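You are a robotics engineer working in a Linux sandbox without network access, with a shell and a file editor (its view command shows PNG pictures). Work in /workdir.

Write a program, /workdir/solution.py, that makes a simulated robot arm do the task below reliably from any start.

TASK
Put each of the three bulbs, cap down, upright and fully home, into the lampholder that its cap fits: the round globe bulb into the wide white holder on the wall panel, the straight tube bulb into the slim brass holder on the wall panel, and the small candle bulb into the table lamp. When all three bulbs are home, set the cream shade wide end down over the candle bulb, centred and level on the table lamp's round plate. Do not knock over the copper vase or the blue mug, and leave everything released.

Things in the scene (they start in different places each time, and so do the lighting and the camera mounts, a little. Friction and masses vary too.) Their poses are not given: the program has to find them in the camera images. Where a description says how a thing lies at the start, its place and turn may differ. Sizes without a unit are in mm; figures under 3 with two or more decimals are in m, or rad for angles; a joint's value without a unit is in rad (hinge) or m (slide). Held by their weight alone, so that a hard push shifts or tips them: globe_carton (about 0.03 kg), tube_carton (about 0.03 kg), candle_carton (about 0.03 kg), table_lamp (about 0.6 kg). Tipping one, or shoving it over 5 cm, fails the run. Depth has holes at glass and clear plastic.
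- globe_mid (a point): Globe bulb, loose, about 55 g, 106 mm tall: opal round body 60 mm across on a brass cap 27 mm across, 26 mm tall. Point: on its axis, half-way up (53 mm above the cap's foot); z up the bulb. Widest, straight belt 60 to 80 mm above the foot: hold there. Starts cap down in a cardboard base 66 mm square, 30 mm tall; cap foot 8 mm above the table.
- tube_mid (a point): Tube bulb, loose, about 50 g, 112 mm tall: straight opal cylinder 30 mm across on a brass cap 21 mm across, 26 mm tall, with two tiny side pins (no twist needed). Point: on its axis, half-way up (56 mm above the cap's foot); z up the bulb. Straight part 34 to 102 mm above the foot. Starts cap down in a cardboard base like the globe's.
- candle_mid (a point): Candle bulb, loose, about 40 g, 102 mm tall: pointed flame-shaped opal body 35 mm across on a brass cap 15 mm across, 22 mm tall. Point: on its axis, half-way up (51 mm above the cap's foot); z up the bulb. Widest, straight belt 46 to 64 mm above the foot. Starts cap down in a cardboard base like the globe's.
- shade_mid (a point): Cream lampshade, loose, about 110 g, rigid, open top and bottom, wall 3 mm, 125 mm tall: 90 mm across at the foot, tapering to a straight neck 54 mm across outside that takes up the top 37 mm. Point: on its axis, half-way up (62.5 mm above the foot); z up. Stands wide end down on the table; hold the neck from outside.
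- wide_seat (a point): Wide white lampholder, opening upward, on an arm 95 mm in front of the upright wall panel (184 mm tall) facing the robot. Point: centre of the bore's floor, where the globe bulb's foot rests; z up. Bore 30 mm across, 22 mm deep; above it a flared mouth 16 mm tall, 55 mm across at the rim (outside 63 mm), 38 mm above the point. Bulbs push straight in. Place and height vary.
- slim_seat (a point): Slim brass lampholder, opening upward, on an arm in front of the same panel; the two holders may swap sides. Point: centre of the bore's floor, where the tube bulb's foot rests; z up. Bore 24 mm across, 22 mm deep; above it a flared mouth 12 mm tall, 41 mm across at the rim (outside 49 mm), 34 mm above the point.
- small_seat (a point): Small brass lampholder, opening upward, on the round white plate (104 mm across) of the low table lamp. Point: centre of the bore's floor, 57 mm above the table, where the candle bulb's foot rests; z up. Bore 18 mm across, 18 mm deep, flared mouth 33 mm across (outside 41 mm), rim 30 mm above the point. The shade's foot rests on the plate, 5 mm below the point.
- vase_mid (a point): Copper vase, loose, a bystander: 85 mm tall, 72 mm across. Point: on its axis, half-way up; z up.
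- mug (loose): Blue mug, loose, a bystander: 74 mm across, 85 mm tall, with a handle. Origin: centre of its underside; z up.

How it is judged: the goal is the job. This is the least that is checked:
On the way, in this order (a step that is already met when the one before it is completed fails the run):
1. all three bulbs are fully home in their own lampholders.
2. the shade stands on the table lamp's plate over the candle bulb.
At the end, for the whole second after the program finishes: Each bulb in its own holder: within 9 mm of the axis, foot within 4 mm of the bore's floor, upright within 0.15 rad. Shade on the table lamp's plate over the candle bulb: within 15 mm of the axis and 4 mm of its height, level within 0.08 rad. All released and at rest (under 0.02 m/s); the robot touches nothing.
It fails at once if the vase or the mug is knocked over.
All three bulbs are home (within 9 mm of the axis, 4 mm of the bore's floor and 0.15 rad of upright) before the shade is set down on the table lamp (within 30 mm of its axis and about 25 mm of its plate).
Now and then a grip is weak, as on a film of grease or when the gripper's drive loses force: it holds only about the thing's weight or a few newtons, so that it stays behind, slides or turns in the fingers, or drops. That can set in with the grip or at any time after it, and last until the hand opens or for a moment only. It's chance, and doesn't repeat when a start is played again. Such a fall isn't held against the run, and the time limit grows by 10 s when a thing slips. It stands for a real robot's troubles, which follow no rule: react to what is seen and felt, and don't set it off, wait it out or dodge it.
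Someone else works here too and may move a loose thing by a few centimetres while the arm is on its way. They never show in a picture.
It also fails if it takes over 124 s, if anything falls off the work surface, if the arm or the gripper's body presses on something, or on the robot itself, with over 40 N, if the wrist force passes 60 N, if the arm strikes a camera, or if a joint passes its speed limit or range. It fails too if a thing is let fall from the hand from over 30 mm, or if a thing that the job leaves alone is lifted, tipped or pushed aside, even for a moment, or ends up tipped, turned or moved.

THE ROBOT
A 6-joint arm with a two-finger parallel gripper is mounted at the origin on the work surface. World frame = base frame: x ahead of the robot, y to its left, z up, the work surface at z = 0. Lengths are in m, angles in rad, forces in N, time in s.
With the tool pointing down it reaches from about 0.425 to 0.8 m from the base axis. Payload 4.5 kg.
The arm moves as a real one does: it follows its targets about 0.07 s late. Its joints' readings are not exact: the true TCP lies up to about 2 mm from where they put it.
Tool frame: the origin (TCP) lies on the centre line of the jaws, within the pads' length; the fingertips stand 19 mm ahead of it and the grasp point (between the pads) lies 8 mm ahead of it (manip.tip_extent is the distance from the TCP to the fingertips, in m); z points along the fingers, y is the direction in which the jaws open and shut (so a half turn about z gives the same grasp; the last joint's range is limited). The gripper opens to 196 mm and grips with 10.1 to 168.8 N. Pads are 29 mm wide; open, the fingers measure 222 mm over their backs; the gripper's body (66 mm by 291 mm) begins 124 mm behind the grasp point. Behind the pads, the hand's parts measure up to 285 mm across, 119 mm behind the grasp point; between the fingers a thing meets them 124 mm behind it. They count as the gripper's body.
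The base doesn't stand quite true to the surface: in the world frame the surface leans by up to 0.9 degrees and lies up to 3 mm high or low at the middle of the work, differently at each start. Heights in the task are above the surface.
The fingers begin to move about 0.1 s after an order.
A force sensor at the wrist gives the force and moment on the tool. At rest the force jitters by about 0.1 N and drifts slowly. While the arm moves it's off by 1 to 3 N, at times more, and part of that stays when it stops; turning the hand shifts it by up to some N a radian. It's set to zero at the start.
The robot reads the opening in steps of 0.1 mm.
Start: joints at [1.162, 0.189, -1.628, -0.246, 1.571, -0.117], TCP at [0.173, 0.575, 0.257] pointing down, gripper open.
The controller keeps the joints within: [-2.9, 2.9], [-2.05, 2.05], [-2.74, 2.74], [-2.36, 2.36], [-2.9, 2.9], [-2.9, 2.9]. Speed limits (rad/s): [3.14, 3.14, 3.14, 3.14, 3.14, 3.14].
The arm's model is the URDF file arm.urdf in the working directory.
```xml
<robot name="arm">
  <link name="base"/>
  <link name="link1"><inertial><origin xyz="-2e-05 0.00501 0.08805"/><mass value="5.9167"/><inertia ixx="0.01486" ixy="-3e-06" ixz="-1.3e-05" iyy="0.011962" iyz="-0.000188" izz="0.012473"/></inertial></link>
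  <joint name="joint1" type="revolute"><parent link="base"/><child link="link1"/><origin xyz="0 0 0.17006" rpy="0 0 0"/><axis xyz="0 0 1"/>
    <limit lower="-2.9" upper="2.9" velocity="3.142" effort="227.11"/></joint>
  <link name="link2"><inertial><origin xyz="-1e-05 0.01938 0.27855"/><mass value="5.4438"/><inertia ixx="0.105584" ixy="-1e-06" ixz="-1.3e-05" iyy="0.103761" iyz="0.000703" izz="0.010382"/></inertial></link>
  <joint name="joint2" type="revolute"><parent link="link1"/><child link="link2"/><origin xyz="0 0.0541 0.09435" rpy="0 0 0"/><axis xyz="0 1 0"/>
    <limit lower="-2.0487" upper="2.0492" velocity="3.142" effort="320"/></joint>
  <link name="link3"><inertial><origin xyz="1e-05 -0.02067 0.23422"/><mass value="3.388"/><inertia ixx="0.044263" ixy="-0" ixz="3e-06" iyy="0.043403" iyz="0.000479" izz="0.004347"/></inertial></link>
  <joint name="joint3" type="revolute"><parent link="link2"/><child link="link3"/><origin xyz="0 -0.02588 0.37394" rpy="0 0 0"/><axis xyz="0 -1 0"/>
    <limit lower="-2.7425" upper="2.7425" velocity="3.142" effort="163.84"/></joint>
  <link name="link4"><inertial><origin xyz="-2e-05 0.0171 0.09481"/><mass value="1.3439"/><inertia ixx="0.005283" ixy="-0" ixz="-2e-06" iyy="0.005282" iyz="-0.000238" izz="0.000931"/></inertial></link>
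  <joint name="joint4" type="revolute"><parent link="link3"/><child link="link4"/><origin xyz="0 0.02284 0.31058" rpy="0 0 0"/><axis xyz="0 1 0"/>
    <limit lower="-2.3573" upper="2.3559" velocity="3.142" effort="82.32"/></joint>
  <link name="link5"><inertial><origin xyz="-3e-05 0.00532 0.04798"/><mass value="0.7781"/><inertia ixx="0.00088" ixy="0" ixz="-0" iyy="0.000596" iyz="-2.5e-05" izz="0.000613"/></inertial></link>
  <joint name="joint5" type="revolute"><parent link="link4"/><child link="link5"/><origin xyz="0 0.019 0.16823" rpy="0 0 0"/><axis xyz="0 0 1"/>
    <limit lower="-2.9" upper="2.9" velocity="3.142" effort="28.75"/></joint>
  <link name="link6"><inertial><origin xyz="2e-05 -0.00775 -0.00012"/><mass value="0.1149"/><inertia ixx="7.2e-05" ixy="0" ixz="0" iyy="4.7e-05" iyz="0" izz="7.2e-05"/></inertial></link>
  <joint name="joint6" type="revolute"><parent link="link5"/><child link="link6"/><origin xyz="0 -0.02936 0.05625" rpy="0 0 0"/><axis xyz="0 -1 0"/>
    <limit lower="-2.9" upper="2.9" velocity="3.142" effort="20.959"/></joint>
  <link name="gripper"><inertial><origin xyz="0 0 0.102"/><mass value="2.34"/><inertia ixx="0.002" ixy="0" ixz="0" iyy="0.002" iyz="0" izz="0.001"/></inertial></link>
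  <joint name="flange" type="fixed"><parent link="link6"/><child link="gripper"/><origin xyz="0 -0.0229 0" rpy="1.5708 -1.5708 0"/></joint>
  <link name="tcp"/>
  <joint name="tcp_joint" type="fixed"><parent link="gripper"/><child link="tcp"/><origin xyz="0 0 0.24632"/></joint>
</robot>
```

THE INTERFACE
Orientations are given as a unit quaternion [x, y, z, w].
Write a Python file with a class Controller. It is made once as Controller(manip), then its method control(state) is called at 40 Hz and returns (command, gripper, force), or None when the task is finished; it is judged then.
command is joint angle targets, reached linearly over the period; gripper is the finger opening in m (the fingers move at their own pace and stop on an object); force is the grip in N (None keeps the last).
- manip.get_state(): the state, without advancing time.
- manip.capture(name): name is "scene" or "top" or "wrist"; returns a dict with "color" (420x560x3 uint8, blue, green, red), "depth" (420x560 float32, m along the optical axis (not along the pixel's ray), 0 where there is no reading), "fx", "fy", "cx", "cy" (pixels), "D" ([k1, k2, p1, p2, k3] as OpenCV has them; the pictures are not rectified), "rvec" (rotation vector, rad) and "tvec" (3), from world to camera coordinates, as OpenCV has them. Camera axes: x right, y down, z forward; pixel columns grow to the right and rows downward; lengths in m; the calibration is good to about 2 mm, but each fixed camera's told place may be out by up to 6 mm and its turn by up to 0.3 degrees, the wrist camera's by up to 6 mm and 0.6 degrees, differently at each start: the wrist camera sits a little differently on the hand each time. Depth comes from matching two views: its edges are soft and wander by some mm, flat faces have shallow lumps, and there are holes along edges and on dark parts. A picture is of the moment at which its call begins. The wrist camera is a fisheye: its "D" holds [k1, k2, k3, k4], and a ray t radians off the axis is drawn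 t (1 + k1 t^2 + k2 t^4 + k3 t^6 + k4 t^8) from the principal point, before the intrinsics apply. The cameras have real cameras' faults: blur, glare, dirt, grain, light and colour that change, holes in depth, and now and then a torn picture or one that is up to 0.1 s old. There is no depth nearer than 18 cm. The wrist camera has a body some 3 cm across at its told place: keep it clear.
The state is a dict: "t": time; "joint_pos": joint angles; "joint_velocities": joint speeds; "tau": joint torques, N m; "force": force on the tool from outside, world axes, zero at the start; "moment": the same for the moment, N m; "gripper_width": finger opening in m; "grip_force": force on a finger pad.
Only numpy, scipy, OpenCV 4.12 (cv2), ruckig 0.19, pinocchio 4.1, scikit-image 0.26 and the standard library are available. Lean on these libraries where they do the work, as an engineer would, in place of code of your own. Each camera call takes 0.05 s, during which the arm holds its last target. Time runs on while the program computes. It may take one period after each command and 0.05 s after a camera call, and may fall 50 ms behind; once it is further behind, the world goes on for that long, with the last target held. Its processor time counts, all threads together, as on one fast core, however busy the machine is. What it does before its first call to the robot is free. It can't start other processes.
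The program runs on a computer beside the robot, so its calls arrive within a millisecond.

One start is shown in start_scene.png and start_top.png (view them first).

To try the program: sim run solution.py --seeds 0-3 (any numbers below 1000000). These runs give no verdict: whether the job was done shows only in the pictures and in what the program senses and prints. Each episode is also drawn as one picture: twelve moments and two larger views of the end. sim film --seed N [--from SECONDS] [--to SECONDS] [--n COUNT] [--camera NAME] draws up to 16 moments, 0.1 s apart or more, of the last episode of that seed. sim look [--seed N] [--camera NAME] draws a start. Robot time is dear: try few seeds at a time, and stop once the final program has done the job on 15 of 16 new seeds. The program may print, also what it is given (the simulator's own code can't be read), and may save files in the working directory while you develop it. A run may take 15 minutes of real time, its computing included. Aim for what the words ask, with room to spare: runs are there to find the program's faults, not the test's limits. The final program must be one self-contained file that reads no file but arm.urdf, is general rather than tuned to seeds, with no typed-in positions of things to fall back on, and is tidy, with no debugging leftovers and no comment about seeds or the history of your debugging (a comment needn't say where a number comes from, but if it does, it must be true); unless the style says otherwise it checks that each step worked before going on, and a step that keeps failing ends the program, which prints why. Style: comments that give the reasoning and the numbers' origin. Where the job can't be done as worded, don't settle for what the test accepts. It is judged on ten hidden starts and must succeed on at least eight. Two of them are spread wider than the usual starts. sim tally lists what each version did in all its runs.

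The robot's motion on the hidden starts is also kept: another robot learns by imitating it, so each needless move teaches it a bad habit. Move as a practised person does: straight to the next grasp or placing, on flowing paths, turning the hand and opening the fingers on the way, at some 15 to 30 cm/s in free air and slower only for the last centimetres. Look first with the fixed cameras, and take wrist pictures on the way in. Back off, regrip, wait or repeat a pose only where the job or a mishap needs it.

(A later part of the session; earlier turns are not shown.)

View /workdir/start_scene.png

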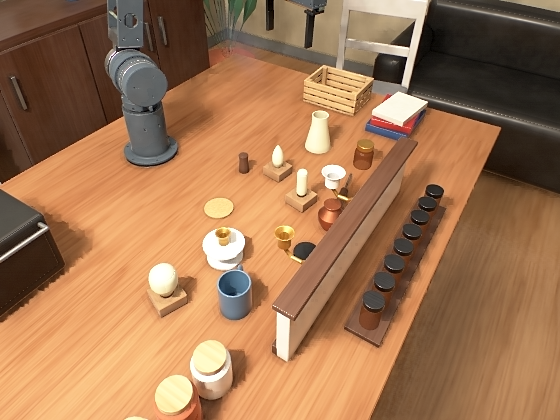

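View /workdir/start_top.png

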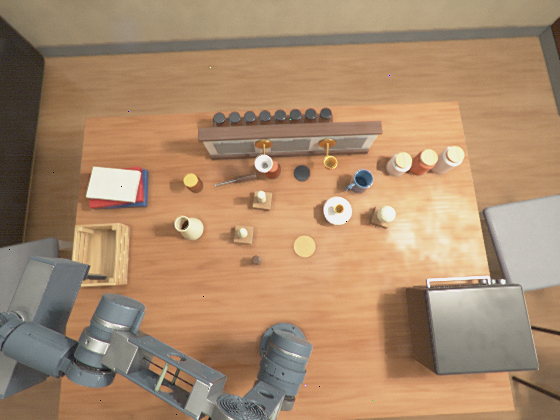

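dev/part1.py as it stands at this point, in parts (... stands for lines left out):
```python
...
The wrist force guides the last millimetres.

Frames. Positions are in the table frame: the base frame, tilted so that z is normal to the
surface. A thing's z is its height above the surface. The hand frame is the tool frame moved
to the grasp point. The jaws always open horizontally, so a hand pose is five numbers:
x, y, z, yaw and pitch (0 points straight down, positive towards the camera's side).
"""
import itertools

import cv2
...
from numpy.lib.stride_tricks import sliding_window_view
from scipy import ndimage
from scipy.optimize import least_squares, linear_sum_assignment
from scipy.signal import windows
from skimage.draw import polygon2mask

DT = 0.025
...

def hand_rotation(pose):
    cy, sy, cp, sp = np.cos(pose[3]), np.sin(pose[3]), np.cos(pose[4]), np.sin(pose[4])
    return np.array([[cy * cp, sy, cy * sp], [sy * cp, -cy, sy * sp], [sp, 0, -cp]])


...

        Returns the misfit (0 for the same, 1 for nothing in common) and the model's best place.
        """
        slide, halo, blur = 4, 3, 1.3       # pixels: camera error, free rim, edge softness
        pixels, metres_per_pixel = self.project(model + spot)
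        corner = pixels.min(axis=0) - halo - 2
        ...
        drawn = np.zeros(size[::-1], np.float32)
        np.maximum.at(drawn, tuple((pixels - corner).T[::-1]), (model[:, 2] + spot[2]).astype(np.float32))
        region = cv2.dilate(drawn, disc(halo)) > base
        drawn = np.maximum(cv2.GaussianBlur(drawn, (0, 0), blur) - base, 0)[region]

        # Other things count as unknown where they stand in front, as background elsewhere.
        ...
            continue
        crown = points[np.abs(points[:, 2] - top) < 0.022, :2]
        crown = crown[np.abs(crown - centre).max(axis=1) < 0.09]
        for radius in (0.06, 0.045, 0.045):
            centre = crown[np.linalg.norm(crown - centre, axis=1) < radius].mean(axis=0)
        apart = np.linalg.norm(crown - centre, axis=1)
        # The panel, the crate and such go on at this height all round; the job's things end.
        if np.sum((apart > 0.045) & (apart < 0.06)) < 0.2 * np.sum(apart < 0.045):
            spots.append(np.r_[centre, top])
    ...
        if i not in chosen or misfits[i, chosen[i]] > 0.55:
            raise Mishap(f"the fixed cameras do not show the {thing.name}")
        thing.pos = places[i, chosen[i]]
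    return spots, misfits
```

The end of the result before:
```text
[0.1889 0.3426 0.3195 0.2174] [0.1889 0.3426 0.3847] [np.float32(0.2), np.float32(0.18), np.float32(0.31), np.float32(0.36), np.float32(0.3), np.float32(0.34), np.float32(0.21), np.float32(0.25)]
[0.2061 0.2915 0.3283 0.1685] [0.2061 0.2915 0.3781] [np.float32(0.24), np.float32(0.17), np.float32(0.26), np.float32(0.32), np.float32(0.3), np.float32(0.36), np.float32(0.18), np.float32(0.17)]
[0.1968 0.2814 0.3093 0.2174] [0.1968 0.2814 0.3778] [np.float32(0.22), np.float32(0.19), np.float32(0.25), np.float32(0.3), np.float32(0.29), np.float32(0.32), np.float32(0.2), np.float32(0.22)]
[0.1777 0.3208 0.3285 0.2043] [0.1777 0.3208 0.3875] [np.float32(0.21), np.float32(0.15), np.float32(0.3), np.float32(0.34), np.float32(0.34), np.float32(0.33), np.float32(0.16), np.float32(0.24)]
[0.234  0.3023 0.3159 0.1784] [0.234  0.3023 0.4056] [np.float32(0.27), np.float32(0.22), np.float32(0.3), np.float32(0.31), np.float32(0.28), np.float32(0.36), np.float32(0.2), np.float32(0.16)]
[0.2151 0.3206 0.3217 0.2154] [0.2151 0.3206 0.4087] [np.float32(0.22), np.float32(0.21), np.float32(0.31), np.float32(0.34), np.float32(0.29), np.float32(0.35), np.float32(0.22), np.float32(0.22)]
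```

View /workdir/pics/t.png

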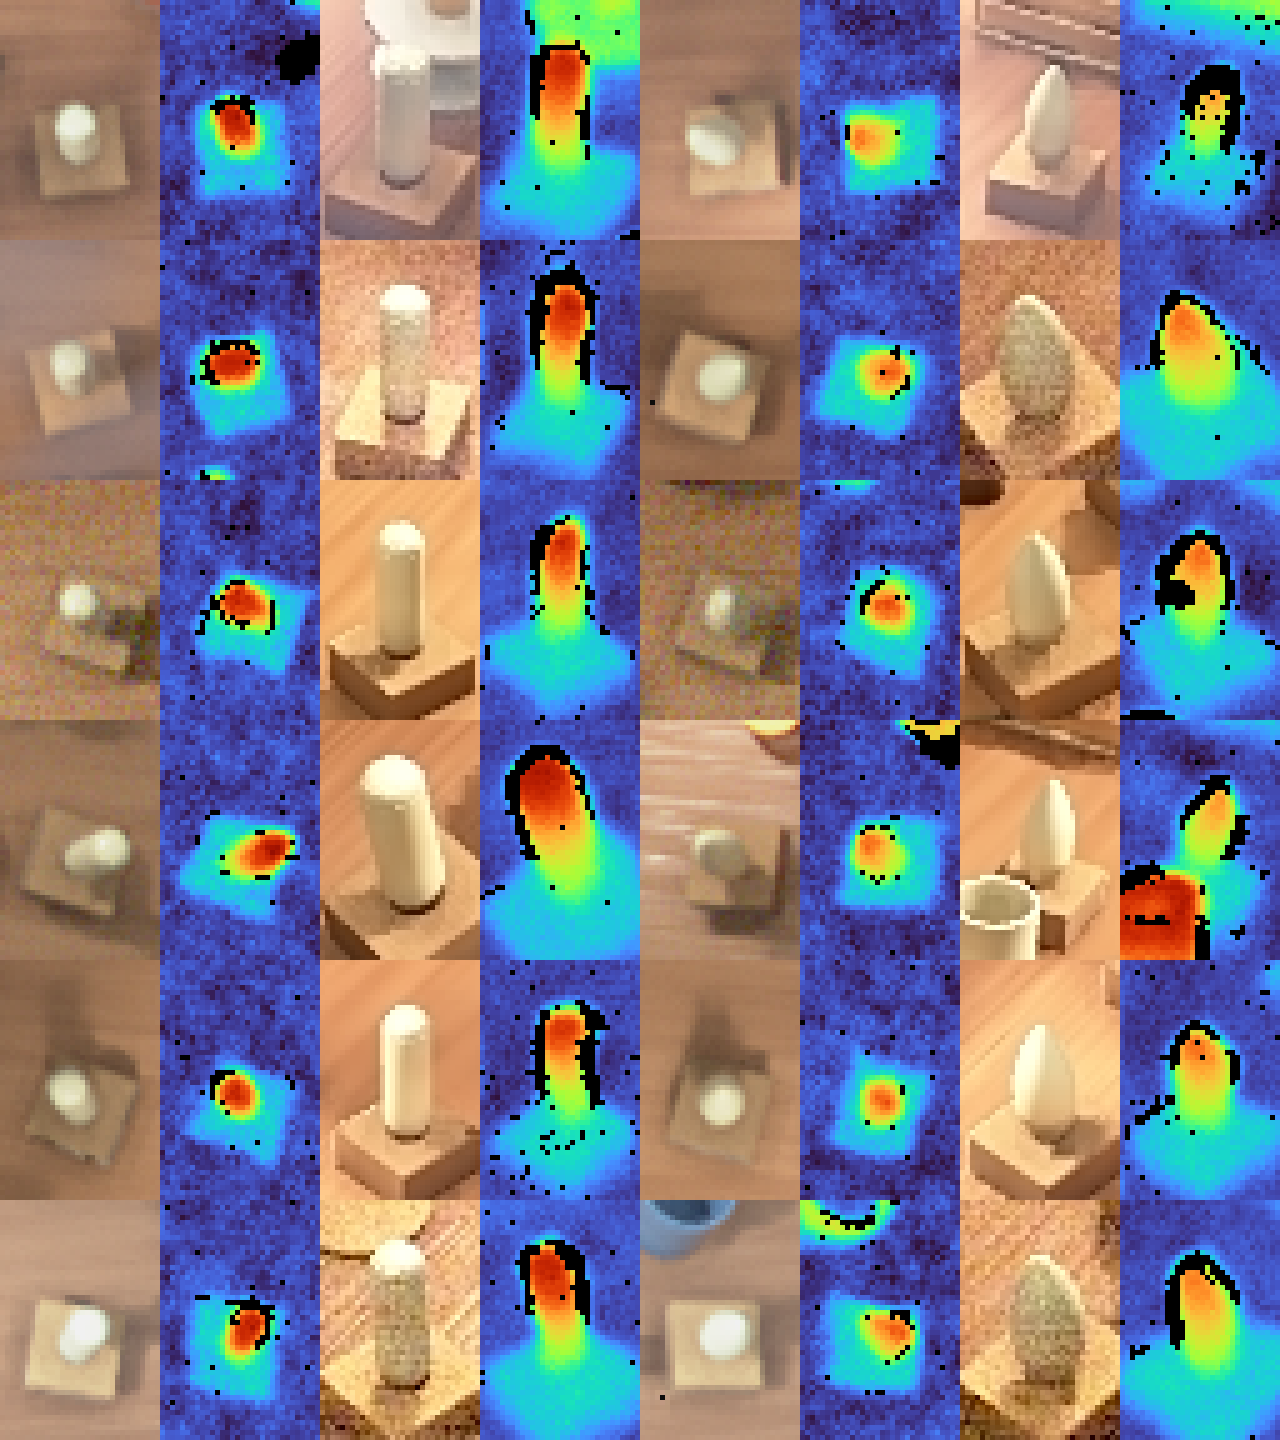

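```bash
cd /workdir; python3 - <<'E'
s=open('dev/part1.py').read()
s=s.replace('''surface. A thing's z is its height above the surface. The hand frame is the tool frame moved
to the grasp point. The jaws always open horizontally, so a hand pose is five numbers:
x, y, z, yaw and pitch (0 points straight down, positive towards the camera's side).''',
'''surface. A thing's z is its height above the surface. The hand frame sits at the grasp point,
with x towards the wrist camera and z back towards the wrist. The jaws always open
horizontally, so a hand pose is five numbers: x, y, z, yaw and pitch (0 points straight down).''')
s=s.replace("return np.array([[cy * cp, sy, cy * sp], [sy * cp, -cy, sy * sp], [sp, 0, -cp]])","return np.array([[cy * cp, -sy, cy * sp], [sy * cp, cy, sy * sp], [-sp, 0, cp]])")
s=s.replace("slide, halo, blur = 4, 3, 1.3 ","slide, halo, blur = 4, 3, 0.9 ")
s=s.replace("        drawn = np.maximum(cv2.GaussianBlur(drawn,","        drawn = (drawn + cv2.erode(drawn, disc(1))) / 2     # rounding to pixels fattened it by half a pixel\n        drawn = np.maximum(cv2.GaussianBlur(drawn,")
s=s.replace('''        for radius in (0.06, 0.045, 0.045):
            centre = crown[np.linalg.norm(crown - centre, axis=1) < radius].mean(axis=0)
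''','''        for radius in (0.06, 0.045, 0.045):
            inner = crown[np.linalg.norm(crown - centre, axis=1) < radius]
            centre = inner.mean(axis=0) if len(inner) else centre
''')
s=s.replace("from scipy.signal import windows\n","from scipy.spatial import ConvexHull\n")
s=s.replace("    return spots, misfits\n","")
s+='''

class WristView:
    """A wrist depth picture, as points in the hand frame and as heights above the table."""

    ROWS = 290              # the gripper's body hides the rest

    def __init__(self, depth, rays, mount, hand, velocity, opening):
        depth = depth[:self.ROWS]
        solid = solid_pixels(depth, 0.014)
        self.in_hand = transformed(mount, rays[:self.ROWS][solid] * depth[solid][:, None])
        self.velocity = velocity
        x, y, z = self.in_hand.T
        beside = np.abs(y) - opening / 2
        finger = (np.abs(x) < PAD_HALF + 0.008) & (beside > -0.003) & (beside < 0.03) & (z > -FINGERTIP - 0.012)
        self.fingers, self.in_hand = self.in_hand[finger], self.in_hand[~finger]

        # The fingers pin the camera down at the hand. What is left is a small turn about the
        # hand, which shows as a lean of the table.
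        plane = surface_plane(transformed(hand, self.in_hand[::10]), noise=0.001)
        self.floor = None
        if plane is not None and plane[0][2] > np.cos(0.04):
            level = turn_up_to(plane[0]).T
            self.floor = hand.translation[2] + (level @ (plane[1] - hand.translation))[2]
            self.hand = pin.SE3(level @ hand.rotation, hand.translation - self.floor * UP)
            self.points = transformed(self.hand, self.in_hand)


def mount_error(points, opening):
    """How to shift and turn hand-frame points so that the fingers lie where they really are.

    The camera sees each finger's inner face and front face, and both are known planes.
    """
    x, y, z = points.T
    points = points[(np.abs(z - 0.015) < 0.018) & (np.abs(np.abs(y) - opening / 2) < 0.015) & (np.abs(x) < 0.03)]
    if min(np.sum(points[:, 1] > 0), np.sum(points[:, 1] < 0)) < 60:
        raise Mishap("the wrist camera does not show the fingers")

    def correction(p):
        return pin.SE3(pin.exp3(p[2] * UP), np.array([p[0], p[1], 0]))

    def outside_finger(p):
        x, y, _ = (points @ correction(p).rotation.T + correction(p).translation).T
        return np.maximum(x - PAD_HALF, opening / 2 + p[3] - np.abs(y))

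    guess = np.array([PAD_HALF - np.percentile(points[:, 0], 92), 0, 0, 0])
    for scale in (0.003, 0.0005):
        guess = least_squares(outside_finger, guess, loss="cauchy", f_scale=scale, x_scale=0.001).x
    return correction(guess)


Fit = collections.namedtuple("Fit", "pos axis cov support")


def shifts(across, along=0.0, step=0.006):
    """A grid of trial shifts: `across` each way in x and y, `along` each way in z."""
    a, b = (step * np.arange(-round(span / step), round(span / step) + 1) for span in (across, along))
    return np.array(list(itertools.product(a, a, b)))


def fit_shape(shape, points, pos, axis, trials, spread):
    """Fit a shape to depth points near an expected pose, or return None if it is not there.

    The best of the trial shifts is refined by robust least squares. `spread` is how far the
    fit may be expected to stray from it, in x, y, z and the two tilts (about the shape's middle).
    """
    half = shape.top / 2
    middle = pos + half * axis
    room = half * np.abs(axis) + shape.radius + 0.012
    low, high = middle + trials.min(axis=0) - room, middle + trials.max(axis=0) + room
    for k in range(3):
        points = points[(points[:, k] > low[k]) & (points[:, k] < high[k])]
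    if len(points) < 100:
        return None
    trial_distance = shape.distance(thin(points, 200) - (pos + trials)[:, None], axis)
    middle = middle + trials[np.exp(-(trial_distance / 0.004) ** 2).sum(axis=1).argmax()]
    close = points[np.abs(shape.distance(points - (middle - half * axis), axis)) < 0.012]
    if len(close) < 100:
        return None
    sample = thin(close, 500).astype(float)
    sideways = turn_up_to(axis)[:, :2]

    def pose(p):
        tilted = axis + sideways @ (p[3:] * spread[3:])
        tilted /= np.linalg.norm(tilted)
        return middle + p[:3] * spread[:3] - half * tilted, tilted

    # Depth noise is about 1 mm, but neighbouring pixels err together: count 20 as one reading.
    weight = np.sqrt(min(len(close) / 20, 150) / len(sample)) / 0.001

    def residuals(p, scale):
        foot, tilted = pose(p - 1)
        distance = shape.distance(sample - foot, tilted)
        return np.r_[weight * distance / np.sqrt(1 + (distance / scale) ** 2), p - 1]

    guess = np.ones(5)      # offset by 1, as the solver's difference steps are relative
    for scale in (0.006, 0.002):
        result = least_squares(residuals, guess, args=(scale,), method="lm", diff_step=1e-3, ftol=1e-3, max_nfev=60)
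        guess = result.x
    foot, tilted = pose(guess - 1)

    # A true fit explains nearly all the points in the cylinder around the shape.
    height = (points - foot) @ tilted
    radius = np.linalg.norm(points - foot - height[:, None] * tilted, axis=1)
    around = points[(radius < shape.radius + 0.004) & (height > -0.008) & (height < shape.top + 0.012)]
    support = np.sum(np.abs(shape.distance(around - foot, tilted)) < 0.003)
    if support < max(100, 0.75 * len(around)):
        return None
    cov = np.linalg.inv(result.jac.T @ result.jac)[:3, :3] * np.outer(spread[:3], spread[:3])
    return Fit(foot, tilted, cov + 0.0003 ** 2 * np.eye(3), support)


# ---------------------------------------------------------------- moving

class Arm:
    """Kinematics between joint angles and the hand's pose in the table frame."""

    def __init__(self):
        self.model = pin.buildModelFromUrdf("arm.urdf")
        self.data = self.model.createData()
        self.tcp = self.model.getFrameId("tcp")
        self.tcp_to_hand = pin.SE3(np.diag([1.0, -1.0, -1.0]), GRASP_POINT * UP)
        self.table = pin.SE3.Identity()

    def hand(self, joints):
        pin.framesForwardKinematics(self.model, self.data, joints)
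        return self.table.actInv(self.data.oMf[self.tcp] * self.tcp_to_hand)

    def solve(self, pose, joints):
        """The joint angles for a pose, by Newton steps from `joints`, or None if out of reach."""
        goal = self.table * pin.SE3(hand_rotation(pose), pose[:3].copy()) * self.tcp_to_hand.inverse()
        for _ in range(30):
            jacobian = pin.computeFrameJacobian(self.model, self.data, joints, self.tcp)
            pin.framesForwardKinematics(self.model, self.data, joints)
            error = pin.log6(self.data.oMf[self.tcp].actInv(goal)).vector
            if np.abs(error).max() < 1e-5:
                return joints if np.all(np.abs(joints) < self.model.upperPositionLimit - 0.05) else None
            change = np.linalg.solve(jacobian.T @ jacobian + 1e-6 * np.eye(6), jacobian.T @ error)
            joints = joints + change / max(1, np.abs(change).max() / 0.4)
        return None


def hand_outline(opening, camera):
    """Points on the fingers, the gripper's body and the wrist camera, in the hand frame."""
    def box(*axes):
        return np.array(list(itertools.product(*axes)))

    sides = [s * (opening / 2 + d) for s in (-1, 1) for d in (0, FINGER_THICK)]
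    fingers = box((-PAD_HALF, 0, PAD_HALF), sides, np.linspace(-FINGERTIP, BODY_BEHIND, 9))
    across, along = np.linspace(-1, 1, 4) * BODY_HALF[0], np.linspace(-1, 1, 16) * BODY_HALF[1]
    underside = box(across, along, [BODY_BEHIND])
    faces = box(across[[0, -1]], along, BODY_BEHIND + np.array([0.04, 0.08]))
    return np.vstack([fingers, underside, faces, camera + box(*[(-0.02, 0.02)] * 3)])


def placed(points, poses):
    """Hand-frame points at each of several poses."""
    return np.array([points @ hand_rotation(pose).T + pose[:3] for pose in poses])


CRUISE = 0.27               # m/s in free air
TURN_RATE = 1.2             # rad/s
BERTH = 0.03                # sideways room in transit: the map is good to about 1 cm
HEADROOM = 0.028            # room below in transit; rounding the corners uses up to 12 mm of it
SMOOTHING = 0.5             # s over which corners and changes of speed are rounded


def route(start, goal, outline, chart, rise, legs):
    """Hand poses, one per period: straight up, in an arch over the obstacles, straight down.

    `rise` is the least way up. `legs` is the way down, as (height above the goal, speed to get
    there); the first entry is where the arch ends.
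    """
    length = np.linalg.norm(goal[:2] - start[:2])
    share = np.linspace(0, 1, max(int(length / 0.015), 12))
    poses = start + share[:, None] * (goal - start)
    reach = np.hypot(poses[:, 0], poses[:, 1])
    poses[:, :2] *= np.maximum(1, min(MIN_REACH, reach[0], reach[-1]) / reach)[:, None]

    need = poses[:, 2] + chart.depth_into(placed(outline, poses)) + HEADROOM
    need[0] = max(need[0], start[2] + rise)
    need[-1] = max(need[-1], goal[2] + legs[0][0])
    arch = need[0] + share * (need[-1] - need[0]) + 4 * share * (1 - share) * min(0.03, 0.1 * length)
    need = np.maximum(need, arch)
    corners = ConvexHull(np.c_[np.r_[share, 0, 1], np.r_[need, -1, -1]]).vertices
    corners = np.sort(corners[corners < len(share)])
    poses[:, 2] = np.interp(share, share[corners], need[corners])

    lift = np.r_[UP, 0, 0]
    points = np.vstack([start, start + min(rise, 0.03) * lift, poses, [goal + h * lift for h, _ in legs]])
    speeds = np.r_[0.15, np.full(len(poses), CRUISE), [speed for _, speed in legs]]
    return timed(points, speeds)


def timed(points, speeds):
    """Walk a polyline at the given speeds, then average over time so that it flows."""
    steps = np.diff(points, axis=0)
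    durations = np.maximum(np.linalg.norm(steps[:, :3], axis=1) / speeds,
                           np.linalg.norm(steps[:, 3:], axis=1) / TURN_RATE)
    times = np.r_[0, np.cumsum(durations + 1e-9)]
    clock = np.arange(-SMOOTHING / 2, times[-1] + SMOOTHING / 2 + DT, DT)
    walk = np.column_stack([np.interp(clock, times, column) for column in points.T])
    window = 1 - np.linspace(-1, 1, round(SMOOTHING / DT) + 1) ** 2
    return ndimage.convolve1d(walk, window / window.sum(), axis=0, mode="nearest")


class Move:
    """A path being followed. It can be slowed, halted at a point, and bent to a shifted goal."""

    BRAKING = 0.15          # change of pace per period: from full pace to rest in 0.17 s

    def __init__(self, path, goal):
        self.path, self.planned_goal, self.goal = path, goal, goal
        self.end = len(path) - 1
        self.clock, self.pace = 0.0, 1.0
        self.pace_limit, self.halt_at = 1.0, np.inf
        self.bender = ruckig.Ruckig(5, DT)
        self.bend, self.bent = ruckig.InputParameter(5), ruckig.OutputParameter(5)
        self.bend.max_velocity = [0.12] * 3 + [0.8] * 2
        self.bend.max_acceleration = [0.7] * 3 + [4.0] * 2
        self.bend.max_jerk = [8.0] * 3 + [40.0] * 2

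    def aim(self, goal):
        self.goal = goal
        self.bend.target_position = list(goal - self.planned_goal)

    def bend_left(self):
        return np.linalg.norm(np.subtract(self.bend.target_position, self.bend.current_position) * (1, 1, 1, 0.1, 0.1))

    def passes(self, height):
        """The moment at which the path comes down to a height above its goal."""
        above = np.nonzero(self.path[:, 2] > self.planned_goal[2] + height)[0]
        return above[-1] if len(above) else 0

    def done(self):
        return self.clock >= self.end and self.bend_left() < 1e-4

    def advance(self):
        room = max(self.halt_at - self.clock, 0)
        wanted = min(self.pace_limit, np.sqrt(2 * self.BRAKING * room), room)
        self.pace = np.clip(wanted, self.pace - 1.5 * self.BRAKING, self.pace + 0.1)
        self.clock = min(self.clock + self.pace, self.end)
        self.bender.update(self.bend, self.bent)
        self.bent.pass_to_input(self.bend)
        i = min(int(self.clock), self.end - 1)
        return self.path[i] + (self.clock - i) * (self.path[i + 1] - self.path[i]) + self.bend.current_position


# ---------------------------------------------------------------- the job

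GRIP = 22.0                 # N: 20 times the heaviest thing's weight, yet a jammed bulb still yields
BUMP = 14.0                 # N: well over the 1 to 3 N by which the sensor is off in motion
TOUCH = 3.0                 # N
TRIES = 5

# How far a fit may stray in x, y, z and its two tilts.
STANDING = np.array([0.01, 0.01, 0.01, 1e-3, 1e-3])
LOOSE = np.array([0.01, 0.01, 0.01, 0.2, 0.2])
GRIPPED = np.array([0.005, 0.002, 0.01, 0.1, 1e-3])     # the pads fix y and the tilt towards them


class Controller:
    def __init__(self, manip):
        self.manip = manip
        self.arm = Arm()
        # Each is gripped in the middle of its straight part; the tube a little higher, so that
        # the fingers stay above its neighbours.
        self.globe = Thing("globe bulb", GLOBE, BULB_FOOT, grip_height=0.070, grip_width=0.060)
        self.tube = Thing("tube bulb", TUBE, BULB_FOOT, grip_height=0.078, grip_width=0.030)
        self.candle = Thing("candle bulb", CANDLE, BULB_FOOT, grip_height=0.055, grip_width=0.035)
        self.shade = Thing("shade", SHADE, 0.0, grip_height=0.105, grip_width=0.054)
        self.wide = Thing("wide holder", WIDE)
        self.slim = Thing("slim holder", SLIM)
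        self.lamp = Thing("table lamp", LAMP, LAMP_SEAT)
        self.lamp_with_candle = Shape(LAMP, CANDLE)
        self.things = [self.globe, self.tube, self.candle, self.shade, self.wide, self.slim, self.lamp]

        self.rays = {}
        self.floors = []            # the surface's z in the wrist pictures so far
        self.held = None            # (foot, axis) of the carried thing, in the hand frame
        self.job = self.run()

    def control(self, state):
        self.state = state
        try:
            return next(self.job, None)
        except GiveUp as reason:
            print(f"Stopped: {reason}")
            return None

    def run(self):
        self.joints = self.home = np.array(self.state["joint_pos"])
        self.opening = self.state["gripper_width"]
        self.force_zero = np.zeros(3)
        yield from self.survey()
        for bulb, holder in self.bulb_order():
            yield from self.deliver(bulb, holder, 0.0)
        self.things.remove(self.candle)
        self.lamp.shape = self.lamp_with_candle
        yield from self.deliver(self.shade, self.lamp, -PLATE_BELOW_SEAT)
        yield from self.withdraw(0.08)
        print("Done: three bulbs home and the shade on the lamp.")

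    def bulb_order(self):
        """The order of the bulbs that makes the shortest way."""
        def way(order):
            stops = [self.pose] + [thing.pos for pair in order for thing in pair] + [self.shade.pos]
            return sum(np.linalg.norm(b[:2] - a[:2]) for a, b in zip(stops, stops[1:]))

        pairs = (self.globe, self.wide), (self.tube, self.slim), (self.candle, self.lamp)
        return min(itertools.permutations(pairs), key=way)

    def deliver(self, thing, seat, offset):
        """Bring a thing to rest `offset` above a seat, going on from wherever a mishap leaves it."""
        for _ in range(TRIES):
            try:
                if self.held is None:
                    yield from self.pick(thing)
                yield from self.place(thing, seat, offset)
                return
            except Mishap as mishap:
                print(f"{self.state['t']:.1f} s, {thing.name}: {mishap}")
                yield from self.stop()
        raise GiveUp(f"the {thing.name} was not in place after {TRIES} tries")

    # ------------------------------------------------------------ looking

    def capture(self, camera):
        picture = self.manip.capture(camera)
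        if camera not in self.rays:
            self.rays[camera] = pixel_rays(picture, fisheye=camera == "wrist")
        return picture

    def fixed_views(self):
        return [FixedView(self.capture(camera), self.rays[camera]) for camera in ("top", "scene")]

    def survey(self):
        """Find the things and the table's lean, chart the obstacles, and calibrate the wrist camera."""
        for attempt in range(TRIES):
            try:
                views = self.fixed_views()
                identify(self.things, views)
                picture = self.capture("wrist")
                self.told_mount = self.arm.hand(self.joints).actInv(camera_to_world(picture))
                seen = transformed(self.told_mount, self.rays["wrist"] * picture["depth"][..., None])
                self.mount = mount_error(seen[picture["depth"] > 0], self.opening) * self.told_mount
                break
            except Mishap as mishap:
                if attempt == TRIES - 1:
                    raise GiveUp(mishap) from mishap
                yield from self.wait(0.1)

        normal = np.mean([view.normal for view in views], axis=0)
        self.arm.table = pin.SE3(turn_up_to(normal), np.zeros(3))
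        hand = self.arm.hand(self.joints)
        self.pose = np.r_[hand.translation, pin.rpy.matrixToRpy(hand.rotation)[[2, 1]]]
        for thing in self.things:
            thing.cov = 0.01 ** 2 * np.eye(3)

        # The job's own things are charted from their shapes, as they move. Under 12 mm is
        # depth noise; over 0.23 m is the robot itself.
        points = np.vstack([view.solid for view in views])
        points = points[(points[:, 2] > 0.012) & (points[:, 2] < 0.23)]
        for thing in self.things:
            own = np.linalg.norm(points[:, :2] - thing.pos[:2], axis=1) < thing.shape.radius + 0.022
            lowest = {None: thing.pos[2] - 0.02, BULB_FOOT: CARTON_TOP + 0.006}.get(thing.start_height, 0)
            points = points[~(own & (points[:, 2] > lowest))]
        self.clutter = HeightMap(points)

    def look(self):
        before = self.manip.get_state()
        picture = self.capture("wrist")
        self.state = self.manip.get_state()
        hand = self.arm.table.actInv(camera_to_world(picture)) * self.told_mount.inverse()
        joints = np.array(before["joint_pos"])
        ahead = self.arm.hand(joints + DT * np.array(before["joint_velocities"]))
        velocity = (ahead.translation - self.arm.hand(joints).translation) / DT
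        view = WristView(picture["depth"], self.rays["wrist"], self.mount, hand, velocity, before["gripper_width"])
        if view.floor is not None:
            self.floors.append(view.floor)
        return view

    def floor(self):
        """The surface's z under the hand. The median outvotes an old picture taken on the way down."""
        return np.median(self.floors[-3:]) if self.floors else 0.0

    def track(self, thing, view):
        """Refine a thing's pose from a wrist picture. True if it was seen."""
        if view.floor is None:
            return False
        on_wall = thing.start_height is None
        # Leave out what it stands on or in: only the upper part of a bulb shows, for one.
        lowest = thing.pos[2] + (0.03 if thing.grip_height else -0.012)
        fit = fit_shape(thing.shape, view.points[view.points[:, 2] > lowest], thing.pos, thing.axis,
                        shifts(0.024, 0.012) if on_wall else shifts(0.06), STANDING)
        if fit is None:
            return False
        # The picture may be up to 0.1 s old, and the joints' errors change as the arm moves.
        lag = 0.04 * view.velocity * (1, 1, 0)
        thing.cov = thing.cov + 0.0005 ** 2 * np.eye(3)
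        thing.fuse(fit.pos, fit.cov + np.outer(lag, lag))
        return True

    def check_grip(self, thing, view):
        """Measure how the carried thing sits in the hand. Returns how far its foot has shifted."""
        foot, axis = self.held
        fit = fit_shape(thing.shape, view.in_hand, foot, axis, shifts(0.0, 0.036), GRIPPED)
        if fit is None:
            return 0.0
        self.held = fit.pos, fit.axis
        return np.linalg.norm(fit.pos - foot)

    # ------------------------------------------------------------ planning

    def obstacles(self, *ignored):
        chart = HeightMap(np.vstack([thing.surface(3) for thing in self.things if thing not in ignored]))
        chart.heights = np.maximum(chart.heights, self.clutter.heights) + np.float32(self.floor())
        return chart

    def outline(self, opening):
        return hand_outline(opening, self.mount.translation)

    def choose(self, poses, opening, chart):
        """Index of the best of some hand poses: roomy, in reach, and with little turning."""
        points = placed(self.outline(opening), poses)
        room = sum(chart.grown(margin).depth_into(points) < -0.002 for margin in (0.005, 0.01, 0.02, 0.03))
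        # At yaw 0 the gripper's long body lies along the panel and the camera looks ahead.
        cost = np.abs(poses[:, 3]) + 0.5 * np.abs(poses[:, 3] - self.pose[3]) - 0.35 * room
        for i in np.argsort(cost):
            if room[i] and self.reachable(poses[i]):
                return i
        raise Mishap("there is no room for the hand")

    def reachable(self, pose):
        azimuth = np.arctan2(pose[1], pose[0])
        seed = np.r_[azimuth, self.home[1:5], azimuth - pose[3]]
        return self.arm.solve(pose, seed) is not None

    def grasp_pose(self, thing, yaw):
        return np.r_[thing.pos + thing.grip_height * thing.axis + self.floor() * UP, yaw, 0]

    def seat_pose(self, seat, offset, yaw):
        """The hand pose that stands the carried thing upright on a seat."""
        foot, axis = self.held
        pose = np.r_[seat.pos + (offset + self.floor()) * UP, yaw, np.arctan2(-axis[0], axis[2])]
        pose[:3] -= hand_rotation(pose) @ foot
        return pose

    # ------------------------------------------------------------ acting

    def command(self, pose):
        joints = self.arm.solve(pose, self.joints)
        if joints is None:
            raise Mishap("the path leaves the arm's reach")
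        self.pose, self.joints = pose, joints
        return joints, self.opening, GRIP

    def wait(self, seconds):
        for _ in range(round(seconds / DT)):
            yield self.joints, self.opening, GRIP

    def push(self):
        """The force on the hand, less the sensor's drift."""
        return np.array(self.state["force"]) - self.force_zero

    def hand_position(self):
        return self.arm.hand(np.array(self.state["joint_pos"])).translation

    def start(self, path, goal):
        self.move = Move(path, goal)
        self.bump_limit = BUMP + np.linalg.norm(self.push())
        return self.move

    def step(self, look=False):
        """One period of the current move, and a wrist picture after it if asked for."""
        if np.linalg.norm(self.push()) > self.bump_limit:
            self.move = None
            yield self.command(np.r_[self.hand_position(), self.pose[3:]])
            raise Mishap("the hand met something")
        pose = self.move.advance()
        if not look:
            yield self.command(pose)
            return None
        # A picture holds the target for two periods. Running one ahead before it and catching
        # up one after it keeps the arm flowing.
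        yield self.command(self.move.advance())
        self.move.advance()
        return self.look()

    def stop(self):
        if self.move is not None:
            self.move.pace_limit = 0.0
            while self.move.pace > 0 or self.move.bend_left() > 1e-4:
                yield self.command(self.move.advance())
            self.move = None

    def withdraw(self, height):
        goal = self.pose + height * np.r_[UP, 0, 0]
        move = self.start(timed(np.array([self.pose, goal]), np.array([0.18])), goal)
        while not move.done():
            yield from self.step()

    def approach(self, target, gate_height, goal_now, each_step):
        """Follow the move down to a gate just above the target, correcting it from wrist pictures.

        The hand flows through the gate if the target has been seen well and the correction is
        nearly made. Otherwise it waits there and looks again.
        """
        move = self.move
        gate = move.passes(gate_height)
        move.halt_at = gate
        looks = [gate - seconds / DT for seconds in (1.0, 0.6, 0.25)]
        spare, sure = 4, False
        while True:
            due = bool(looks) and move.clock >= looks[0]
            again = not looks and not sure and move.pace < 0.05
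            view = yield from self.step(look=due or again)
            looks = [moment for moment in looks if not due or moment > move.clock]
            each_step(view)
            if view is not None:
                seen = self.track(target, view)
                sure = seen and not looks and np.linalg.eigvalsh(target.cov).max() < 0.0015 ** 2
                move.aim(goal_now())
                spare -= again
                if not sure and spare == 0:
                    raise Mishap(f"the wrist camera does not show the {target.name}")
            if sure and move.bend_left() < 0.004:
                move.halt_at = np.inf
                if move.clock >= gate:
                    return

    def pick(self, thing):
        opening = thing.grip_width + 0.034
        poses = np.array([self.grasp_pose(thing, yaw) for yaw in np.radians(np.arange(-100, 101, 10))])
        goal = poses[self.choose(poses, opening, self.obstacles(thing))]
        gate = thing.shape.top - thing.grip_height + FINGERTIP + 0.008
        outline = np.vstack([self.outline(opening), self.outline(self.opening)])
        path = route(self.pose, goal, outline, self.obstacles().grown(BERTH), 0.0,
                     [(gate + 0.05, CRUISE), (0.0, 0.13)])
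        move = self.start(path, goal)
        clear = self.pose[2] + 0.05 if self.floors else 0

        def open_on_the_way(view):
            if self.pose[2] > clear or move.clock > 0.8 / DT:
                self.opening = opening

        yield from self.approach(thing, gate, lambda: self.grasp_pose(thing, goal[3]), open_on_the_way)
        self.opening = opening
        # The fingers start 0.1 s late and have 17 mm to go, so they are told before the hand is there.
        while not move.done():
            if move.clock > move.end - 0.15 / DT:
                self.opening = 0.0
            yield from self.step()
        self.opening = 0.0
        for _ in range(round(0.8 / DT)):
            yield from self.wait(DT)
            if self.state["grip_force"] > 0.7 * GRIP:
                break
        self.force_zero = np.array(self.state["force"]) * (0, 0, 1) + self.force_zero * (1, 1, 0)
        width = self.state["gripper_width"]
        if abs(width - thing.grip_width) > 0.004:
            yield from self.release(thing)
            raise Mishap(f"the fingers closed to {width * 1000:.0f} mm")
        self.gripped_width = width
        self.held = -thing.grip_height * UP, UP

    def place(self, thing, seat, offset):
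        poses = np.array([self.seat_pose(seat, offset, yaw) for yaw in np.radians(np.arange(-100, 101, 10))])
        goal = poses[self.choose(poses, thing.grip_width + 0.024, self.obstacles(thing, seat))]
        foot, axis = self.held
        load = foot + thin(thing.shape.surface, 300) @ turn_up_to(axis).T
        gate = seat.shape.top - offset + 0.008
        path = route(self.pose, goal, np.vstack([self.outline(thing.grip_width), load]),
                     self.obstacles(thing).grown(BERTH), 0.05,
                     [(gate + 0.045, CRUISE), (0.036, 0.11), (0.006, 0.055), (-0.005, 0.016)])
        move = self.start(path, goal)

        def watch_grip(view):
            if self.state["gripper_width"] < self.gripped_width - 0.004:
                self.held = None
                raise Mishap("it slipped out of the fingers")
            if view is not None:
                self.check_grip(thing, view)

        lifted = self.pose[2] + 0.035
        while self.pose[2] < lifted:
            watch_grip((yield from self.step()))
        watch_grip((yield from self.step(look=True)))
        yield from self.approach(seat, gate, lambda: self.seat_pose(seat, offset, goal[3]), watch_grip)
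        yield from self.seat(watch_grip)
        yield from self.release(thing)
        self.confirm(thing, seat, offset)

    def seat(self, watch_grip):
        """Lower the carried thing until it is felt to stand, yielding sideways to the flared mouth."""
        move = self.move
        self.bump_limit = 40.0
        blocked = 0.0
        while not move.done():
            watch_grip((yield from self.step()))
            push = self.push()
            if push[2] > TOUCH and self.hand_position()[2] < move.goal[2] + 0.004:
                break
            size = np.linalg.norm(push)
            move.pace_limit = np.clip(2 - size / TOUCH, 0, 1)
            side = np.linalg.norm(push[:2])
            if side > 2.0:
                move.aim(move.goal + np.r_[push[:2] / side * min(side - 2.0, 5.0) * 0.0015 * DT, 0, 0, 0])
            blocked += DT * (move.pace < 0.3)
            if blocked > 2.0:
                raise Mishap("it does not go in")
        self.move = None
        yield self.command(np.r_[self.pose[:2], self.hand_position()[2], self.pose[3:]])

    def release(self, thing):
        self.opening = max(thing.grip_width, self.state["gripper_width"]) + 0.024
        for _ in range(round(1.0 / DT)):
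            yield from self.wait(DT)
            if self.state["gripper_width"] > self.opening - 0.012:
                break
        self.held = None

    def confirm(self, thing, seat, offset):
        """See that the released thing stands where it should."""
        home = seat.pos + offset * UP
        for _ in range(2):
            view = self.look()
            fit = view.floor is not None and fit_shape(
                thing.shape, view.points[view.points[:, 2] > home[2] + 0.042], home, UP, shifts(0.012, 0.024), LOOSE)
            if fit:
                thing.pos, thing.axis = fit.pos, fit.axis
                miss = fit.pos + thing.grip_height * (fit.axis - UP) - home
                if abs(miss[2]) < 0.003 and np.linalg.norm(miss[:2]) < 0.007:
                    self.force_zero = np.array(self.state["force"])
                    return
        raise Mishap("it does not stand home")
'''
s=s.replace("import itertools","import collections\nimport itertools")
open('solution.py','w').write(s)
E
cat > dev/rec.py <<'E'
# development wrapper: runs solution.py, records what it senses
import pickle, os, time, numpy as np
S={'__name__':'solution'}
exec(compile(open('/workdir/solution.py').read(),'solution.py','exec'),S)
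class M:
    def __init__(s,m,f): s.m=m; s.f=f; s.tip_extent=m.tip_extent
    def get_state(s): return s.m.get_state()
    def capture(s,n):
        st=s.m.get_state(); c=s.m.capture(n); d=dict(c)
        pickle.dump(('cap',n,d,st),s.f); return c
_fit=S['fit_shape']; CUR={}
def fit(shape,points,pos,axis,trials,spread,*a,**k):
    t=time.process_time(); r=_fit(shape,points,pos,axis,trials,spread,*a,**k)
    c=CUR['c']; import sys
    name=[th.name for th in c.things if th.shape is shape]
    pickle.dump(('fit',c.state['t'],sys._getframe(1).f_code.co_name,name,None if r is None else tuple(r),time.process_time()-t,list(c.floors[-1:])),CUR['f']); return r
S['fit_shape']=fit
class Controller:
    def __init__(s,m):
        s.name=f'/workdir/data/r_{int(time.time())%100000}_{os.getpid()}.pkl'
        s.f=open(s.name,'wb'); s.c=S['Controller'](M(m,s.f)); CUR.update(c=s.c,f=s.f); print('LOG',s.name)
    def control(s,st):
        t=time.process_time(); r=s.c.control(st); mv=getattr(s.c,'move',None)
        pickle.dump(('st',st,r,getattr(s.c,'pose',None),None if mv is None else (mv.goal,mv.pace),time.process_time()-t,getattr(s.c,'force_zero',None),s.c.arm.table.rotation.copy()),s.f); s.f.flush()
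        return r
E
cat > dev/go.sh <<'E'
#!/bin/bash
cd /workdir; sim run dev/rec.py --seeds $1 > data/last.txt 2>&1
awk '/^seed [0-9]+:/{s=$2; sub(":","",s)} /LOG/{system("mv " $2 " data/run_" s ".pkl"); next} !/printed:|drawn, picture/{print}' data/last.txt; grep -m1 'drawn, picture' data/last.txt
E
chmod +x dev/go.sh
cat > dev/t4.py <<'E'
import sys,pickle,glob,time;sys.path.insert(0,'/workdir');import os;os.chdir('/workdir')
from solution import *
np.set_printoptions(precision=2,suppress=True,linewidth=200)
class Mn:
    def get_state(s): return s.st
    def capture(s,n): return s.c[n]
for f in sorted(glob.glob('data/p1_*')):
    d=pickle.load(open(f,'rb'));m=Mn();m.c={x[0]:x[1] for x in d['caps'][:3]};m.st=d['caps'][0][2]
    c=Controller(m);c.control(m.st);print(f)
    for n,p,st,tag in d['caps']:
        if n!='wrist':continue
        seen=transformed(c.told_mount,c.rays['wrist']*p['depth'][...,None]);e=mount_error(seen[p['depth']>0],st['gripper_width'])
        m.c['wrist']=p;m.st=st;t=time.process_time();v=c.look();t=time.process_time()-t
        out=''
        for th in c.things:
            p0=th.pos.copy();t1=time.process_time();ok=c.track(th,v);t1=time.process_time()-t1
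            if ok: out+=f' {th.name[:5]}{((th.pos-p0)*1000).round(1)}{t1*1000:.0f}ms'
        print(tag,'%.0f'%(st['gripper_width']*1000),e.translation[:2]*1000,'%.2f'%(e.rotation[1,0]*57.3),'%.1f %.0fms'%(v.floor*1000,t*1000),out)
E
OMP_NUM_THREADS=1 python3 dev/t4.py
```

```text
data/p1_2.pkl
start 197 [5.16 1.91] 0.31 -6.3 34ms 
start 197 [5.2  1.97] 0.16 -6.3 33ms 
move 196 [5.17 1.89] 0.33 -6.3 28ms 
move 196 [5.1  1.95] 0.25 -6.3 29ms  shade[-1.5 -4.4  0.1]40ms
move 196 [5.09 1.94] 0.24 -6.4 30ms  shade[ 0.3  0.4 -0.7]61ms
move 196 [5.23 1.86] 0.29 -6.4 26ms  shade[ 1.9 -0.3  0. ]42ms
move 196 [5.19 1.99] 0.24 -6.4 27ms  shade[ 0.3  0.1 -1.4]41ms
move 196 [5.04 1.93] 0.20 -6.4 28ms  shade[-0.2  0.3 -0. ]40ms wide [-1.7 -0.9 -4.5]27ms
move 196 [5.02 1.95] 0.27 -6.4 26ms  shade[-0.2  1.   4.8]56ms wide [ 0.2  0.2 11.6]28ms
still 196 [5.31 2.  ] 0.26 -6.4 27ms  shade[-0.   0.1  0.1]26ms wide [-0.1  0.1  0. ]35ms
still 110 [5.1 1.7] -0.03 -6.3 34ms  globe[-0.8 -3.5 -0.2]36ms shade[ 0.1 -0.8 -0. ]45ms wide [ 2.6 -2.8 -1.2]69ms
move 86 [5.09 1.83] 0.09 -6.4 26ms  globe[ 0.  0. -0.]30ms shade[-0.4  0.1 -0.3]40ms wide [-0.1  0.   0.2]39ms slim [  1.5  -0.6 -13.4]41ms
move 70 [4.9  1.79] 0.69 -6.1 34ms  globe[-0.2  0.   0.6]48ms shade[0.9 0.  0.2]43ms wide [ 0.1  0.  -0.3]44ms slim [-2.2 -1.9 13.8]55ms
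move 70 [4.59 1.75] 0.64 -5.9 36ms  globe[ 0.1  0.  -0.1]34ms shade[-0.6 -0.  -0.2]38ms wide [0.1 0.  0.2]32ms slim [ 0.  -0.   0.6]26ms
move 70 [4.6  1.76] 0.66 -5.6 16ms  wide [ 0.4  0.  -0. ]20ms slim [0.1 0.3 0.1]21ms
still 70 [4.69 1.83] 0.51 -5.6 27ms  wide [0.1 1.  0.1]28ms slim [0.5 0.5 0.1]17ms
still 30 [5.06 1.57] 0.58 -4.5 17ms  globe[ 1.1  1.  -0.2]18ms slim [ 0.8 -0.4 -0.3]22ms table[-0.   0.1  0.2]21ms
data/p1_3.pkl
start 197 [0.77 0.67] -0.09 -4.5 19ms 
start 197 [1.11 0.62] -0.14 -4.6 17ms 
move 196 [0.91 0.62] -0.14 -4.6 17ms 
move 196 [0.88 0.55] -0.14 -4.7 15ms  candl[-0.1  1.7 -2. ]18ms
move 196 [0.96 0.74] -0.08 -4.9 17ms  candl[-0.   0.4  2. ]26ms
move 196 [0.66 0.67] -0.13 -5.2 32ms  candl[0.9 0.  1.3]45ms shade[ 0.2  0.3 -0.2]55ms
move 196 [0.86 0.68] -0.18 -5.5 32ms  candl[ 0.6  0.4 -0.3]36ms shade[-0.5 -0.   0.7]48ms
move 196 [0.86 0.67] -0.11 -5.6 29ms  candl[-0.3  0.7  0.5]42ms shade[0.3 0.6 1.2]58ms wide [0.6 4.6 0.4]42ms
move 196 [0.96 0.67] -0.11 -5.7 29ms  candl[-1.6  1.9  1.1]49ms shade[0.9 0.5 1.5]70ms wide [-1.  -2.  -2.2]108ms
still 196 [0.88 0.68] -0.16 -5.7 26ms  candl[ 0.9 -0.4 -0.2]38ms shade[0.2 0.2 0.5]45ms wide [ 0.2  0.2 -0. ]38ms
still 110 [0.66 0.37] -0.09 -6.1 30ms  shade[ 0.4 -5.7 -0.6]46ms wide [ 0.8 -0.1 -0.1]37ms slim [4.8 4.6 0.7]35ms
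move 86 [0.73 0.4 ] -0.19 -6.1 17ms  wide [ 0.2 -0.   0.3]17ms slim [-1.5  0.1  0.1]33ms
move 70 [0.54 0.48] 0.31 -6.2 16ms  shade[0.8 0.3 0.1]25ms wide [-0.4 -0.   0.1]20ms slim [1.9 0.  0.1]46ms
move 70 [0.54 0.28] 0.24 -6.3 15ms  shade[1.2 0.1 0.7]36ms wide [ 1.1 -0.  -0.3]31ms slim [-0. -0.  0.]23ms
move 70 [0.51 0.2 ] 0.22 -6.5 24ms  shade[ 0.1  0.  -0.1]47ms wide [ 0.2  0.  -0.2]39ms slim [-0.7 -0.1 -0.7]40ms
still 70 [0.65 0.34] 0.36 -6.5 23ms  shade[-0.   0.7  1.1]45ms wide [ 0.  -0.1  0.1]28ms slim [-0.5 -3.6 -0.4]33ms
still 30 [1.03 0.29] 0.17 -6.7 23ms  tube [ 3.2  1.  -0.8]32ms slim [ 0.4 -0.7  0. ]31ms table[-13.1  25.6  -0.2]28ms
data/p1_4.pkl
start 197 [-1.13  0.67] -0.18 7.5 30ms 
start 197 [-1.24  0.58] -0.28 7.5 32ms 
move 196 [-1.29  0.68] -0.33 7.5 26ms 
move 196 [-0.92  0.62] -0.24 7.5 32ms  table[ 1.2  4.2 -0.6]33ms
move 196 [-1.29  0.61] -0.31 7.7 25ms  table[0.5 1.2 0. ]52ms
move 196 [-1.06  0.76] -0.26 8.0 25ms  table[ 0.6  0.1 -0. ]50ms
move 196 [-1.17  0.7 ] -0.30 8.2 32ms  wide [  3.1   8.3 -12.3]30ms table[0.2 0.  0.1]34ms
move 196 [-1.05  0.72] -0.37 8.4 32ms  wide [-1.8  0.7  9.4]76ms table[-0.1  0.6  0. ]50ms
move 196 [-1.18  0.68] -0.32 8.4 32ms  wide [ 0.1 -0.2 -0.2]37ms table[ 0.6 -0.3 -0. ]47ms
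still 196 [-1.2  0.5] -0.33 8.4 29ms  wide [-0.1  0.1  0.1]40ms table[-0.1 -0.  -0. ]42ms
still 110 [-1.21  0.5 ] -0.23 9.0 31ms  wide [ 0.7 -1.   0.1]45ms slim [ 2.   7.3 -2. ]45ms table[-1.2 -0.1 -0.1]32ms
move 86 [-1.34  0.57] -0.12 8.9 23ms  wide [ 0.1 -0.   0.1]42ms slim [ 1.  -0.1  0.7]58ms table[18.2  9.2  0.2]28ms
move 70 [-0.98  0.44] 0.05 9.0 25ms  wide [ 0.2  0.  -0.1]45ms slim [ 0.1  0.  -0.9]50ms table[-18.4 -11.3  -0. ]37ms
move 70 [-1.05  0.5 ] -0.08 9.0 28ms  shade[0.2 2.7 0.3]44ms wide [ 0.1 -0.   0.2]43ms slim [-0.6  0.   0.1]44ms table[-0.4  0.2  0.1]45ms
move 70 [-1.12  0.14] 0.61 9.2 27ms  shade[0.8 3.4 0.4]46ms wide [-0.2 -0.1  0.4]43ms slim [ 0.3 -0.  -0.3]37ms
still 70 [-1.19  0.2 ] 0.13 9.2 28ms  shade[-0.   0.5  0.1]43ms wide [ 0.2 -5.4  0.7]47ms slim [-0.  -1.8  0.1]42ms
still 30 [-1.21 -0.56] -0.13 8.8 27ms  shade[ 1.1 -0.1  0.2]53ms slim [-0.  -0.6  0.2]36ms
data/p1_5.pkl
start 197 [-3.4  2.3] 0.23 -2.9 25ms 
start 197 [-3.45  2.16] 0.18 -2.9 25ms 
move 196 [-3.63  2.3 ] 0.14 -2.9 24ms 
move 196 [-3.58  2.28] 0.16 -2.9 26ms  globe[ 0.1  1.6 -1. ]43ms
move 196 [-3.34  2.41] 0.25 -2.9 24ms  globe[-0.3  0.1  0.7]39ms
move 196 [-3.43  2.28] 0.02 -2.8 25ms  globe[-0.3  0.2  0.1]32ms
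move 196 [-3.55  2.32] 0.10 -2.8 23ms  globe[0.9 0.5 0.1]36ms shade[1.6 4.2 2.2]56ms
move 196 [-3.26  2.1 ] 0.23 -2.7 25ms  globe[ 0.2  1.4 -0. ]32ms shade[0.1 0.4 0.3]36ms wide [1.2 0.5 5.9]34ms table[ 3.6 67.   0.1]37ms
move 196 [-3.58  2.25] 0.14 -2.7 25ms  globe[-1.   0.7 -0. ]42ms shade[ 0.3 -0.3 -0.1]45ms wide [ 0.8 -0.  -5. ]44ms table[ -5.9 -55.5  -0.2]31ms
still 196 [-3.45  2.19] 0.16 -2.7 19ms  globe[-0.2  0.4 -0. ]24ms shade[-0.   0.2  0.2]38ms wide [-0.2 -0.1  0.1]30ms table[ 0.9 -9.2  0.1]33ms
still 110 [-3.67  2.2 ] 0.34 -2.8 16ms  wide [0.3 0.6 0.3]43ms
move 86 [-3.99  2.08] 0.62 -2.7 21ms  wide [ 0.3 -0.  -0.2]37ms
move 70 [-3.92  2.01] -0.09 -2.8 25ms  wide [-0.2 -0.   0.1]46ms slim [2.  0.2 4. ]51ms
move 70 [-3.57  1.57] -0.09 -2.9 24ms  wide [ 0.3 -0.   0.1]44ms slim [-0.1  0.1 -0.2]40ms
move 70 [-3.44  2.09] -0.12 -2.8 26ms  wide [0.1 0.  0.2]42ms slim [ 0.3  0.6 -0.1]41ms
still 70 [-3.65  2.11] -0.32 -2.7 19ms  candl[68.  10.   1.3]35ms wide [ 0.2  0.  -0.3]35ms slim [ 0.2 -0.1  0.3]30ms
still 30 [-3.68  0.92] 0.75 -2.8 21ms  candl[-64.4  -7.8   0.2]51ms slim [ 0.9  0.5 -0.2]37ms
```

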